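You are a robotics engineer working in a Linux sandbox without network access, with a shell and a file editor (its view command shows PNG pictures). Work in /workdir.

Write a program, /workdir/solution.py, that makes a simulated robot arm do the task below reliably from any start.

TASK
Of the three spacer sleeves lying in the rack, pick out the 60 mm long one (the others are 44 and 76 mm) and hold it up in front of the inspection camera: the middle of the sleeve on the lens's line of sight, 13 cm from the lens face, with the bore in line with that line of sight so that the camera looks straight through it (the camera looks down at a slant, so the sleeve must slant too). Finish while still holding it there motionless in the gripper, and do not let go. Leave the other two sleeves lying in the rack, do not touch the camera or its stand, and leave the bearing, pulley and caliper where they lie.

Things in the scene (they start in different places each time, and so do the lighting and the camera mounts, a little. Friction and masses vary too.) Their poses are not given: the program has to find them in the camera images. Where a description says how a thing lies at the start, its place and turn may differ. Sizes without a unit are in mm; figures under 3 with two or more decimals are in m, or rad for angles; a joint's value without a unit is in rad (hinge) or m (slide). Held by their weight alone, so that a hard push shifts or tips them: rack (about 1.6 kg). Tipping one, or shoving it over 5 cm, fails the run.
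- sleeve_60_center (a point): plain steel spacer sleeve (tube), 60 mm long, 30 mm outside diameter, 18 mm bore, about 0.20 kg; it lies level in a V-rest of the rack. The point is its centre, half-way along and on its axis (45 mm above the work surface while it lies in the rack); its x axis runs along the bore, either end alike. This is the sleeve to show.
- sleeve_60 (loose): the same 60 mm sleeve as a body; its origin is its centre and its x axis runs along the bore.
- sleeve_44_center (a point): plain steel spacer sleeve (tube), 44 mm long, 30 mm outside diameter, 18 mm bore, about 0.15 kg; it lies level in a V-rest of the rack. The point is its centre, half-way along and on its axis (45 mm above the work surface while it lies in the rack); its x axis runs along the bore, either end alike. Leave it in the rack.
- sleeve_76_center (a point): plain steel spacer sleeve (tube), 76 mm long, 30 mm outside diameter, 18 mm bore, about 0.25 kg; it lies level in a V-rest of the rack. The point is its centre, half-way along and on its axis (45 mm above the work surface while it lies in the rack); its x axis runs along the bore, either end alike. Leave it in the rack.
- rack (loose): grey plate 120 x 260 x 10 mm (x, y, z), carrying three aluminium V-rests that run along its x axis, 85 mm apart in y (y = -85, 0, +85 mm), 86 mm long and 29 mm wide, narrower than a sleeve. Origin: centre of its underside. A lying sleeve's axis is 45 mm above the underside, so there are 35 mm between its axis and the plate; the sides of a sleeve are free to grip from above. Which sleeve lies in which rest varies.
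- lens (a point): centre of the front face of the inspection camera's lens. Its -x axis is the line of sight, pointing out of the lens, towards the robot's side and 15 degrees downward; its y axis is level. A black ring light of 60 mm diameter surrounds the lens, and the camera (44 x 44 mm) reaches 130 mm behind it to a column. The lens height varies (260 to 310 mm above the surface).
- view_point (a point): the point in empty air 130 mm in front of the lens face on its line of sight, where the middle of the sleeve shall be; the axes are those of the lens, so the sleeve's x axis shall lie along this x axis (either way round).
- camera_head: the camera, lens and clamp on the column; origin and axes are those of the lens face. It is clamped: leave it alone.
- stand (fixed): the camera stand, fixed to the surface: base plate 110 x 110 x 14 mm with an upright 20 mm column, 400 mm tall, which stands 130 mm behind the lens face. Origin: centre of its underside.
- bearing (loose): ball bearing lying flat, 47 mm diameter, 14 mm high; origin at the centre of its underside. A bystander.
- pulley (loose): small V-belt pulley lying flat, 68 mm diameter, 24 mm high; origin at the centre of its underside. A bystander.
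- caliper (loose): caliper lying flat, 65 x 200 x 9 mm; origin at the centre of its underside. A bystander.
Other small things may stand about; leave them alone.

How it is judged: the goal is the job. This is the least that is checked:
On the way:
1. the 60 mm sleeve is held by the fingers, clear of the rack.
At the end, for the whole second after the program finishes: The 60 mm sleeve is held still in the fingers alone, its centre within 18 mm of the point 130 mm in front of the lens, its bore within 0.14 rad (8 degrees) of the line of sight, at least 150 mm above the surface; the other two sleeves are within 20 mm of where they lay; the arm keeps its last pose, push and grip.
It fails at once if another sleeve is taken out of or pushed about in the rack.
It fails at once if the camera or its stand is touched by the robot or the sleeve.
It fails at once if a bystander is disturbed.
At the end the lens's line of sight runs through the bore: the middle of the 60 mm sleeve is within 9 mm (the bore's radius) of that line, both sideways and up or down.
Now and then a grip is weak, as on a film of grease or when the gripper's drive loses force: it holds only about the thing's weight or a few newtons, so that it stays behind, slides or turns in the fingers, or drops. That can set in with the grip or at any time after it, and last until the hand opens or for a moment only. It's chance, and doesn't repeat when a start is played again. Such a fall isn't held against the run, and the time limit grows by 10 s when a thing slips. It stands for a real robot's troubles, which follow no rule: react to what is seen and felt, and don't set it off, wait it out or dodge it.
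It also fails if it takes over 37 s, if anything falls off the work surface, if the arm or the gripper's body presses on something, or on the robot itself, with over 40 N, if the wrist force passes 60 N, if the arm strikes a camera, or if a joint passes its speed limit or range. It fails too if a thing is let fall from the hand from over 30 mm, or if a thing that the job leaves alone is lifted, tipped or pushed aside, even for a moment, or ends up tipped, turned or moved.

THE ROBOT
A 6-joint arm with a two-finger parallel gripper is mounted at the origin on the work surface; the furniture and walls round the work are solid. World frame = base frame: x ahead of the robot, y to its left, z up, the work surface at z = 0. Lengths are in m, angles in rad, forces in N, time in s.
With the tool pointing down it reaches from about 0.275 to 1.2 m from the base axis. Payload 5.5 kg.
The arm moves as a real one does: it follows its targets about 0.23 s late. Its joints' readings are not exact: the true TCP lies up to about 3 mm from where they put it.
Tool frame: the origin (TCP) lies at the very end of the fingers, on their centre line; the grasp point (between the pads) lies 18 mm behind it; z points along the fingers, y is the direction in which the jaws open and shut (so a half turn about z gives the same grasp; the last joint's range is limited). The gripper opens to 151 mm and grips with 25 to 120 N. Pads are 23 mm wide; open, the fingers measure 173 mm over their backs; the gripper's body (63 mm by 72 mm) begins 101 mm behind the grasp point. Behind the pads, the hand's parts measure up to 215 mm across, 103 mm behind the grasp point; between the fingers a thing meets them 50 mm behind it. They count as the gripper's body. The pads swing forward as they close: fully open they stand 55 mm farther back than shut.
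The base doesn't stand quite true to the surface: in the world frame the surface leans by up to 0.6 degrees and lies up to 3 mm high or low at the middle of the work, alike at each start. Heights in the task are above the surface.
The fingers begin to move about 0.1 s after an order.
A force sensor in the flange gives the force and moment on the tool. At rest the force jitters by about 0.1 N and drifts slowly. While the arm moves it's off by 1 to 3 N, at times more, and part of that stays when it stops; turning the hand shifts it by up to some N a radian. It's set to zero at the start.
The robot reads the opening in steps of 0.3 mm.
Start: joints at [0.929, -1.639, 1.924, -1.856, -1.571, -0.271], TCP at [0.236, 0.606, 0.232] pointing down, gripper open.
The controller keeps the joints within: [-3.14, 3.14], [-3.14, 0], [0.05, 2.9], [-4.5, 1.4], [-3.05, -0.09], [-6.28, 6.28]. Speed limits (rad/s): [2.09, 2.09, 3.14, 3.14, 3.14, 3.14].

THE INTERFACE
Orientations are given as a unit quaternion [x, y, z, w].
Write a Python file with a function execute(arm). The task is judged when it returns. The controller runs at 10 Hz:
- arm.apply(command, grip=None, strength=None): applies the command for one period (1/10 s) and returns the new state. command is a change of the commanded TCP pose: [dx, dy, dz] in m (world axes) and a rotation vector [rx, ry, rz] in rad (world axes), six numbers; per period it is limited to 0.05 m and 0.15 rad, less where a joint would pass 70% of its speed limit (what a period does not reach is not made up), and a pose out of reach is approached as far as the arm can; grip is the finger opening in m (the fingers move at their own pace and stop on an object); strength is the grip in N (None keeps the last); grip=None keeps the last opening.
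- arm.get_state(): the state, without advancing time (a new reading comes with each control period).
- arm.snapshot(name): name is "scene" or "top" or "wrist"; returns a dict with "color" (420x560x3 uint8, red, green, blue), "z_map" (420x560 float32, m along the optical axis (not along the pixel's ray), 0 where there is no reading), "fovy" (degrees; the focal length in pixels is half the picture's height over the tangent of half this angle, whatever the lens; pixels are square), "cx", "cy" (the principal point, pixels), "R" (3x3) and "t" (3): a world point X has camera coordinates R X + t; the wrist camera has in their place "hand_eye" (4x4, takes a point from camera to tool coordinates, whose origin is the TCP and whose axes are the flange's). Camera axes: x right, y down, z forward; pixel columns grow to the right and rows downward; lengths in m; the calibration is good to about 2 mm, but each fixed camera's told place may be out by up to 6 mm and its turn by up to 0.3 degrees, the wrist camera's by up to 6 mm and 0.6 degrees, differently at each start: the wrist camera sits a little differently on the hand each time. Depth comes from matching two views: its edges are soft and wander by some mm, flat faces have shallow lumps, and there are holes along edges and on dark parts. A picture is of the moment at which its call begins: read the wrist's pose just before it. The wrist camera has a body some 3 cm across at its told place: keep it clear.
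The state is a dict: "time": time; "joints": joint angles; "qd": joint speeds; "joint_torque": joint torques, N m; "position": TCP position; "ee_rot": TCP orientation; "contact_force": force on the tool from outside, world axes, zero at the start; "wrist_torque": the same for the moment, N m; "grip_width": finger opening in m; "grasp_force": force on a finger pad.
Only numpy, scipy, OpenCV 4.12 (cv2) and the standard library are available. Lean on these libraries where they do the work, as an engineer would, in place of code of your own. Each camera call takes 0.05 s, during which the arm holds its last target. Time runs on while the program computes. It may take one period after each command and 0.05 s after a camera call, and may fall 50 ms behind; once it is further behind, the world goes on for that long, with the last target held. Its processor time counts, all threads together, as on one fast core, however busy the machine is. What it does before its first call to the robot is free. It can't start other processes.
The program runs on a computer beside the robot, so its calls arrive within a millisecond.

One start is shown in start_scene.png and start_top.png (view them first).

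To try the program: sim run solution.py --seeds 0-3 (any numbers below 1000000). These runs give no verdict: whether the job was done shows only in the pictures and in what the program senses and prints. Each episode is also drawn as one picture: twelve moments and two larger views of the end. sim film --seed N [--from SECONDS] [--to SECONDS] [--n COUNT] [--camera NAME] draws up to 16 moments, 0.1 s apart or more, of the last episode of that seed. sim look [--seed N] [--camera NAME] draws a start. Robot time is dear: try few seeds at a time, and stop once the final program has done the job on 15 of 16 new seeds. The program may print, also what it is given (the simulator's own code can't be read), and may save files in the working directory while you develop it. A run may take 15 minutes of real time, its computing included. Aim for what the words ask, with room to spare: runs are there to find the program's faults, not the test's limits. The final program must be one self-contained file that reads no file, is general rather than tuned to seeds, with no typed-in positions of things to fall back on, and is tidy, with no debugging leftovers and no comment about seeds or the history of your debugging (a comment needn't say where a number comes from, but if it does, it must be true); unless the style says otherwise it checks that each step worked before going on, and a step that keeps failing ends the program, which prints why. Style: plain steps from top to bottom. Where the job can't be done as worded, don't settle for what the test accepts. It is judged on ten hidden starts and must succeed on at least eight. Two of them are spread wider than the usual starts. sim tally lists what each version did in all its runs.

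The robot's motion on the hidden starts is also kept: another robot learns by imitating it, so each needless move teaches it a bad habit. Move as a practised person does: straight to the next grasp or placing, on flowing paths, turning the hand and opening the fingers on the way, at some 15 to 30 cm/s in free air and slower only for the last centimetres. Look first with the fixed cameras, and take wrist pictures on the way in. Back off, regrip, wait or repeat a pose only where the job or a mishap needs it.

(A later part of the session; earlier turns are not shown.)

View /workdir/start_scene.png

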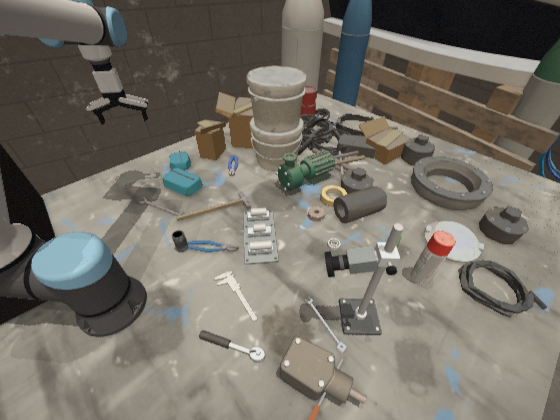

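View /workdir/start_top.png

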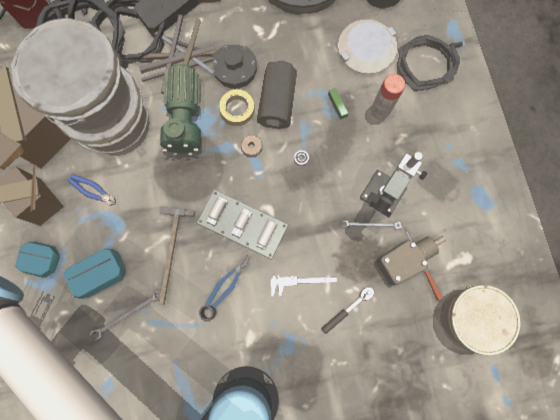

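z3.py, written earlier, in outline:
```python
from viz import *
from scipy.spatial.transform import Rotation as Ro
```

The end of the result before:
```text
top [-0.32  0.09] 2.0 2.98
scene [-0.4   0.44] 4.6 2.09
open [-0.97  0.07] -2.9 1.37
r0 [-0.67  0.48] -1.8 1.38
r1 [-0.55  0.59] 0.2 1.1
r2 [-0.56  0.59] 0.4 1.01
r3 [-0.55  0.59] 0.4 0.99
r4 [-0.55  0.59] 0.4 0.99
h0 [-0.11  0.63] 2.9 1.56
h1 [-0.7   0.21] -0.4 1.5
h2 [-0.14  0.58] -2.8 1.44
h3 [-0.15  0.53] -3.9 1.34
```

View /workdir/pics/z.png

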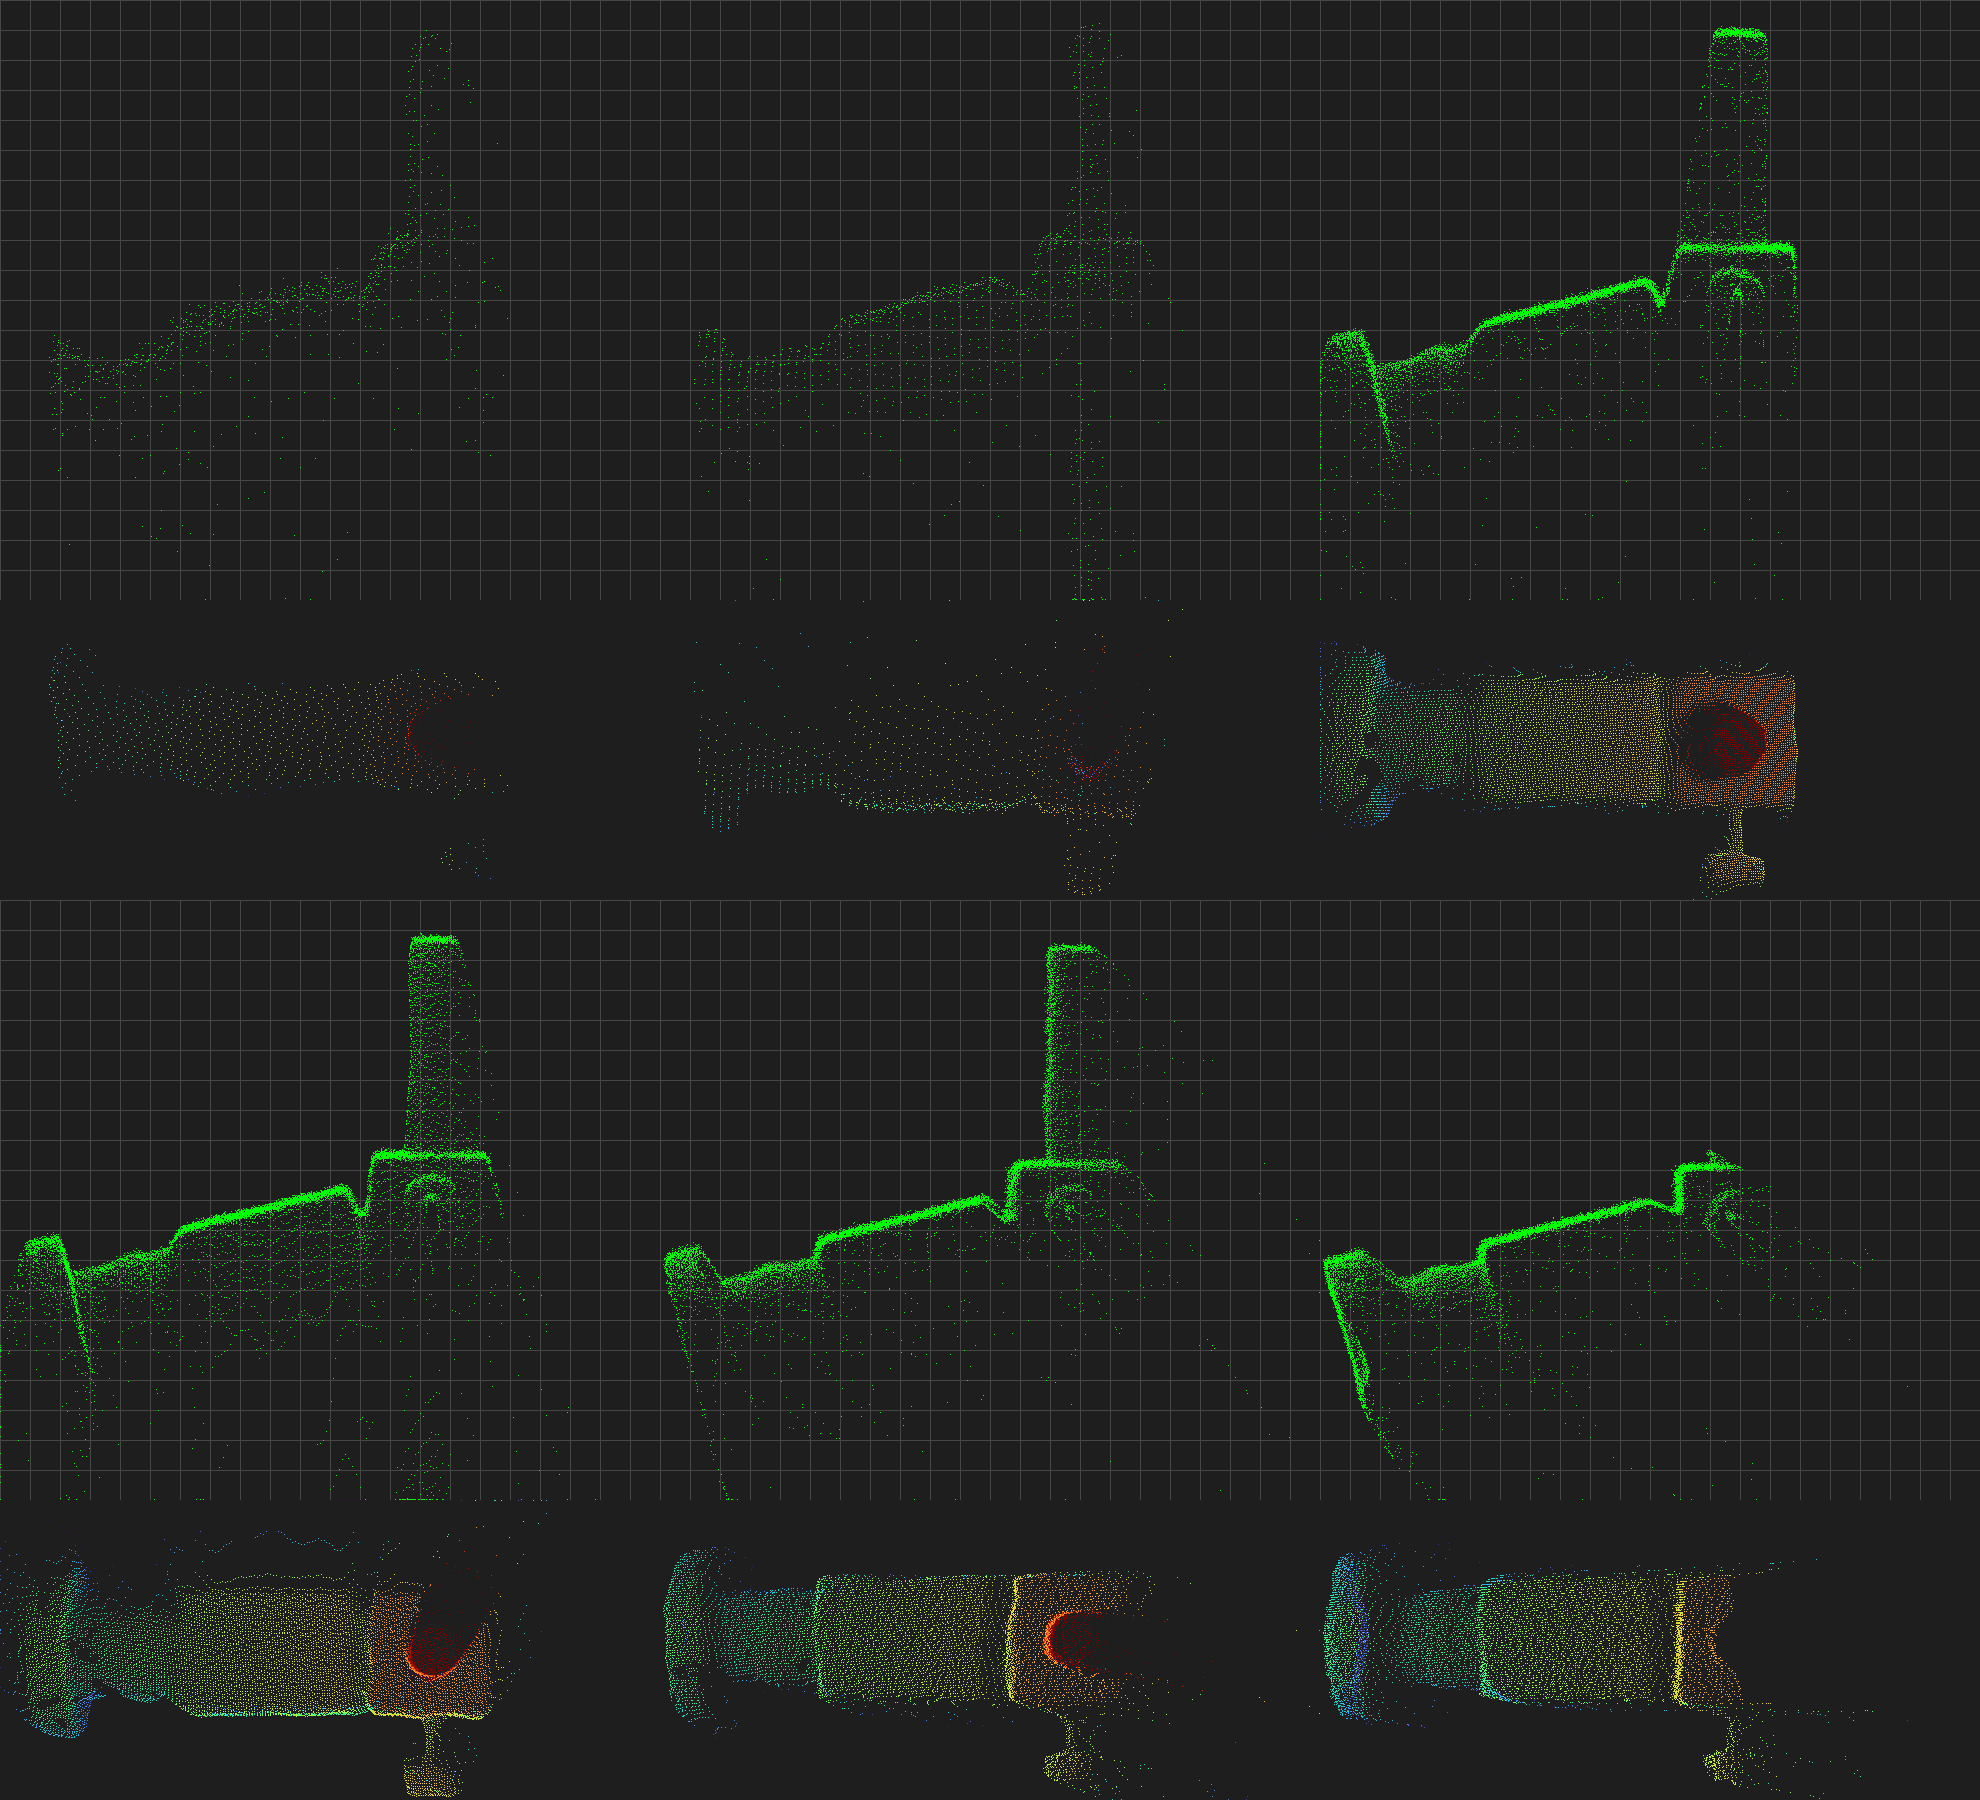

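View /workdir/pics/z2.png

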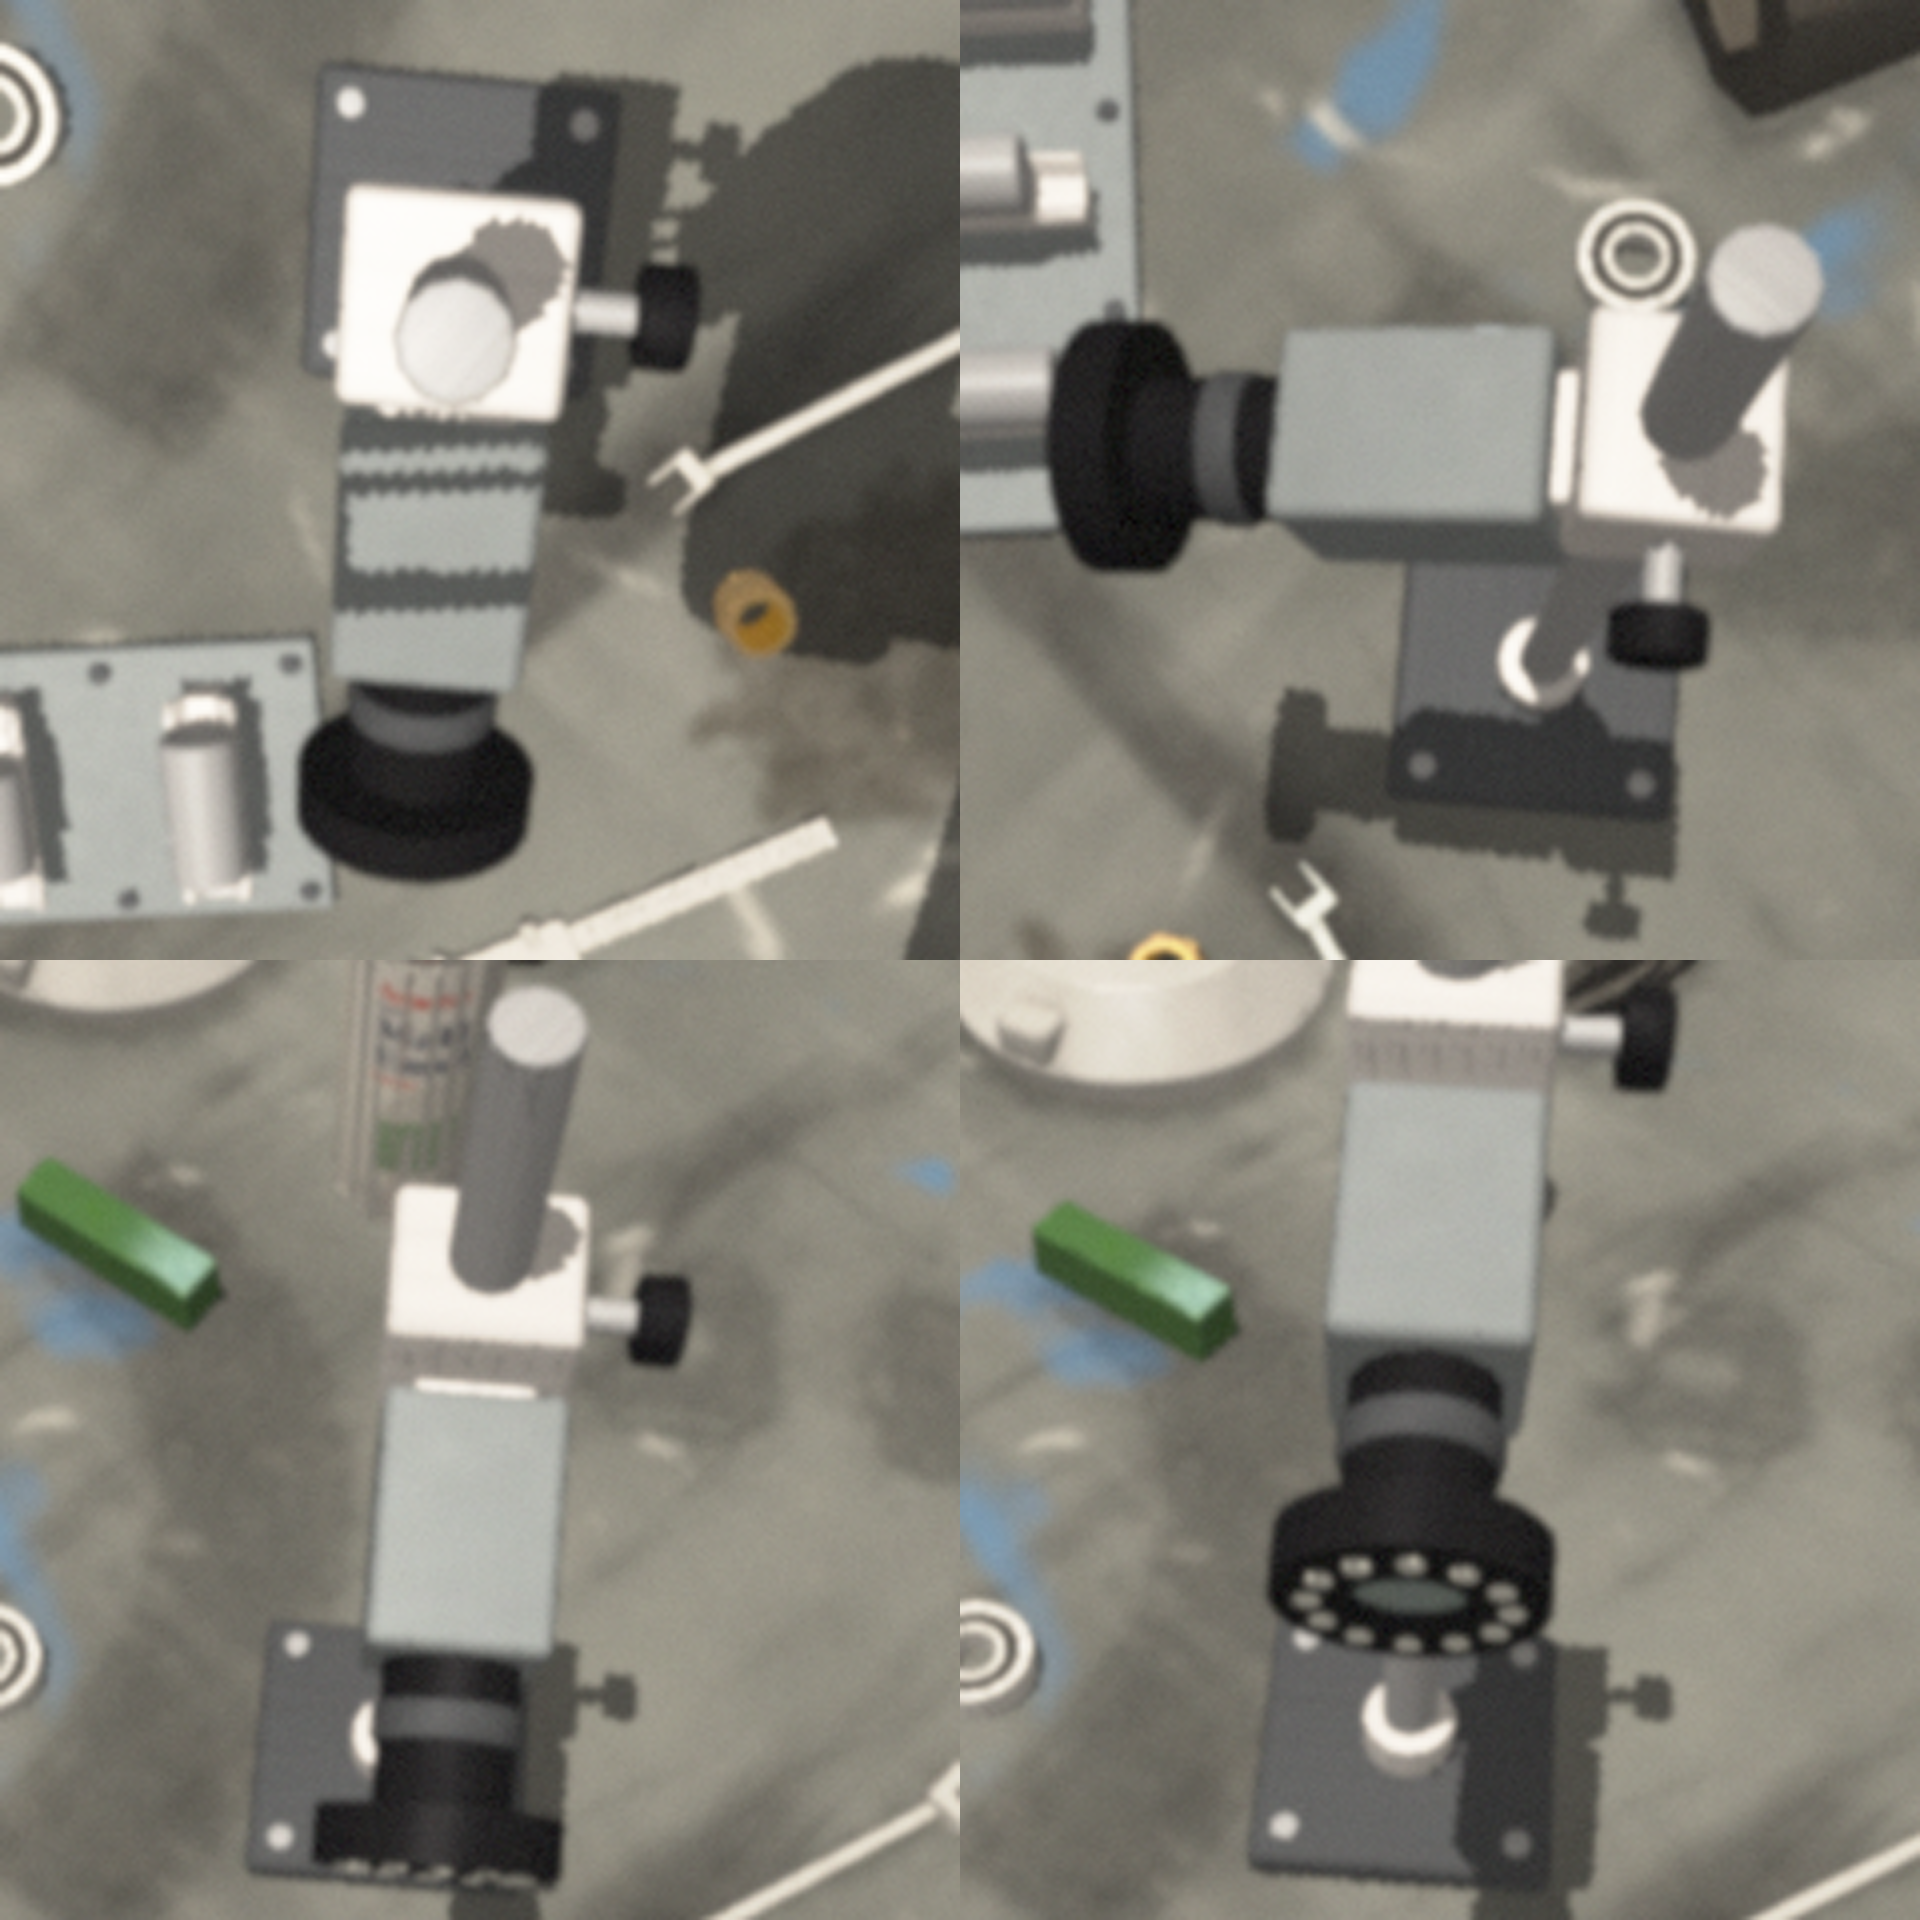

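```bash
cd /workdir; cat > z4.py <<'E'
from z3 import *
def tool(s):
    T=np.linalg.inv(s['hand_eye']);return dict(s,R=T[:3,:3],t=T[:3,3])
def plot(L,a,b,ra,rb,sc=4000,c=None):
    W,H=int((ra[1]-ra[0])*sc),int((rb[1]-rb[0])*sc);im=np.zeros((H,W,3),np.uint8)+30
    for k in np.arange(np.ceil(ra[0]*100),ra[1]*100):x=int((k/100-ra[0])*sc);cv2.line(im,(x,0),(x,H),(70,70,200 if k==0 else 70))
    for k in np.arange(np.ceil(rb[0]*100),rb[1]*100):x=int((k/100-rb[0])*sc);cv2.line(im,(0,x),(W,x),(70,70,200 if k==0 else 70))
    u=((L[:,a]-ra[0])*sc).astype(int);v=((L[:,b]-rb[0])*sc).astype(int);m=(u>=0)&(u<W)&(v>=0)&(v<H)
    im[v[m],u[m]]=(0,255,0) if c is None else cv2.applyColorMap(np.uint8(np.clip(c[m],0,1)*255)[:,None],cv2.COLORMAP_TURBO)[:,0]
    return im
if __name__=='__main__':
  rows=[]
  for s in (shots[4][2],shots[6][2],shots[2][2]):
    s=tool(s);L=cloud(s)[(s['z_map']>0)&(s['z_map']<.27)]
    rows.append(np.hstack([plot(L,1,2,(-.11,.11),(-.13,.01),c=(L[:,0]+.02)/.05),plot(L,0,2,(-.03,.05),(-.13,.01)),cv2.resize(np.uint8(255*(s['color'][200:340,190:400,::-1]/255)**.5),None,fx=4,fy=4,interpolation=cv2.INTER_CUBIC)]))
  cv2.imwrite('pics/z.png',np.vstack(rows))
  for f in sorted(glob.glob('data/cap*')):
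    s=tool(pickle.load(open(f,'rb'))['wrist']);L=cloud(s)[(s['z_map']>0)&(s['z_map']<.22)]
    print(np.percentile(L[:,0],[25,50,75,90]).round(4),np.percentile(L[:,2],[50,99]).round(4))
E
python3 z4.py
```

View /workdir/pics/z.png

```text
[0.0133 0.0179 0.0213 0.0218] [-0.136  -0.0624]
[0.0092 0.0137 0.0175 0.018 ] [-0.1314 -0.0609]
[0.0079 0.0127 0.0161 0.0165] [-0.1306 -0.0596]
[0.0103 0.0147 0.0184 0.0189] [-0.1325 -0.0614]
```

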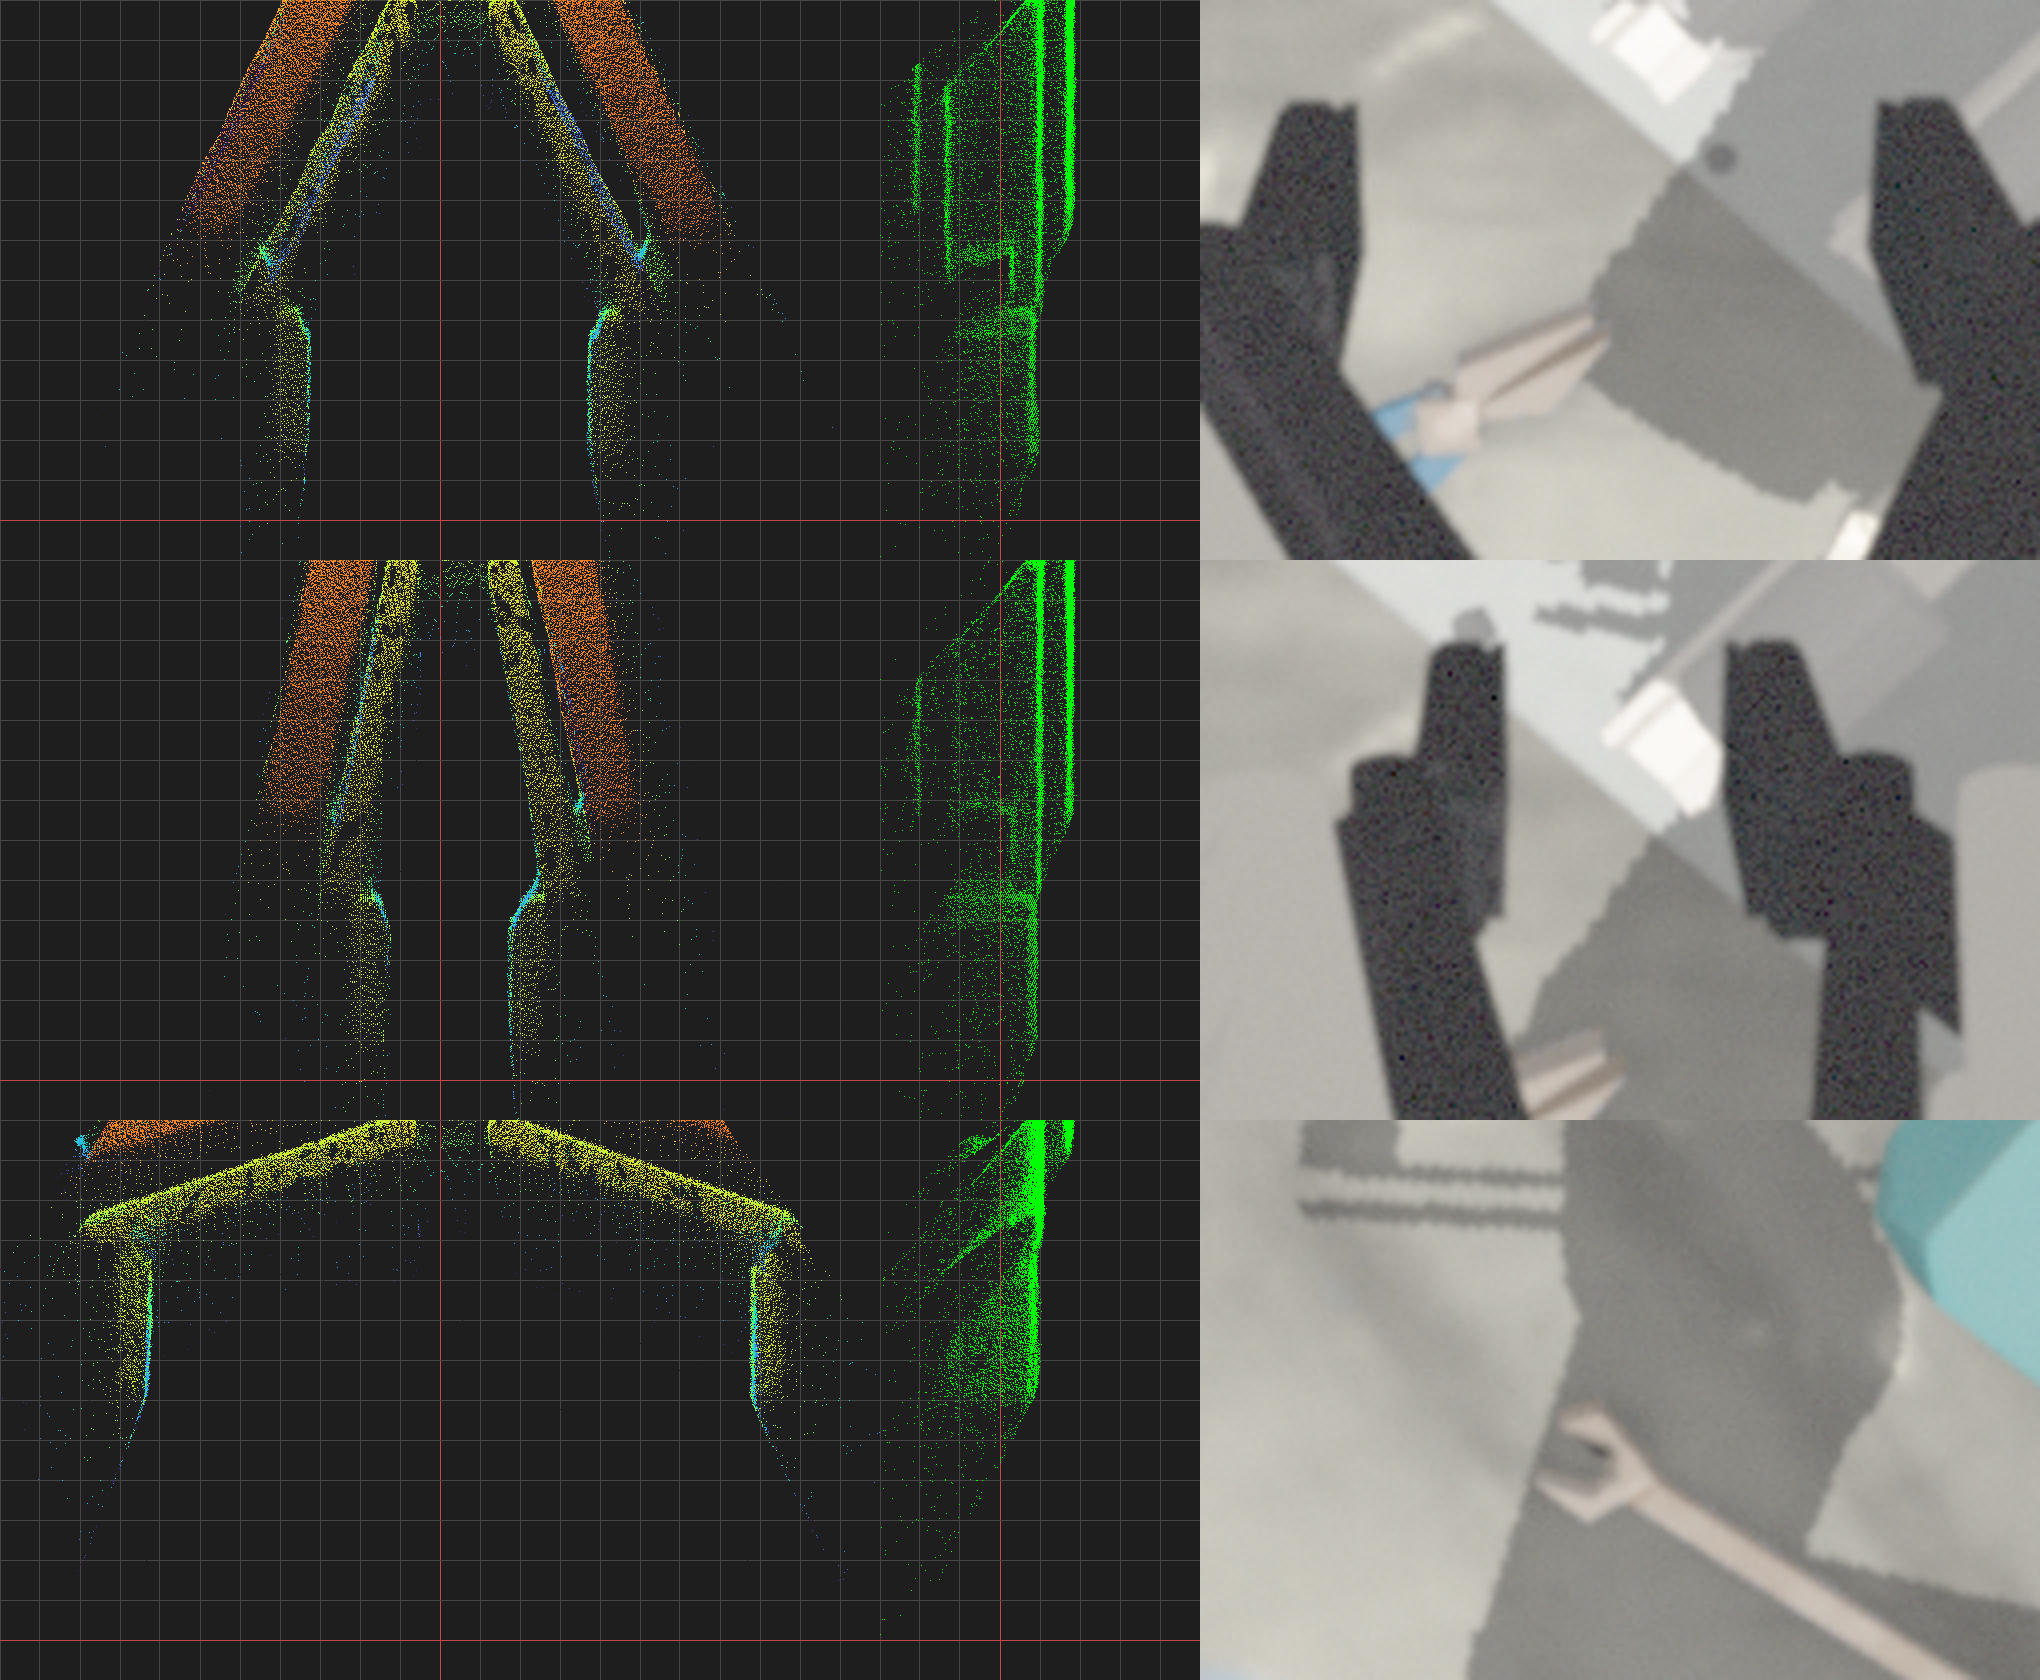

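```bash
cd /workdir; cat > z5.py <<'E'
from z4 import *
def rect(s,o,yaw,z,ra,rb,sc=4000):
    a,b=np.meshgrid(np.arange(*ra,1/sc),np.arange(*rb,1/sc))
    P=np.stack([b,a,a*0+z],-1)@Ro.from_euler('z',yaw).as_matrix().T+o
    C=P@s['R'].T+s['t'];f=210/np.tan(np.radians(s['fovy']/2))
    im=cv2.remap(s['color'][...,::-1],np.float32(C[...,0]/C[...,2]*f+s['cx']),np.float32(C[...,1]/C[...,2]*f+s['cy']),cv2.INTER_CUBIC)
    im[::40,::40]=(0,0,255);im[1::40,::40]=(0,0,255);im[::40,1::40]=(0,0,255)
    return im
s=fix(*shots[4][1:]);P=cloud(s)[s['z_map']>0]
Q=P[(P[:,2]>.05)&(P[:,2]<.07)&(np.hypot(P[:,0]-.6,P[:,1])<.15)]
o=np.array([.595,-.005,0]);yaw=-.485
Q=Q-Q.mean(0);print(P[(P[:,2]>.05)&(P[:,2]<.07)&(np.hypot(P[:,0]-.6,P[:,1])<.15)].mean(0))
L=(P-o)@Ro.from_euler('z',yaw).as_matrix();L=L[(abs(L[:,0])<.08)&(L[:,2]<.08)]
cv2.imwrite('pics/z.png',np.vstack([rect(s,o,yaw,.01,(-.17,.17),(-.08,.08))[:640,:1360],plot(L,1,2,(-.17,.1701),(-.01,.08)),plot(L,1,0,(-.17,.1701),(-.08,.08),c=L[:,2]/.06)]))
E
python3 z5.py
```

View /workdir/pics/z.png

```text
[0.55655173 0.03407232 0.05774506]
```

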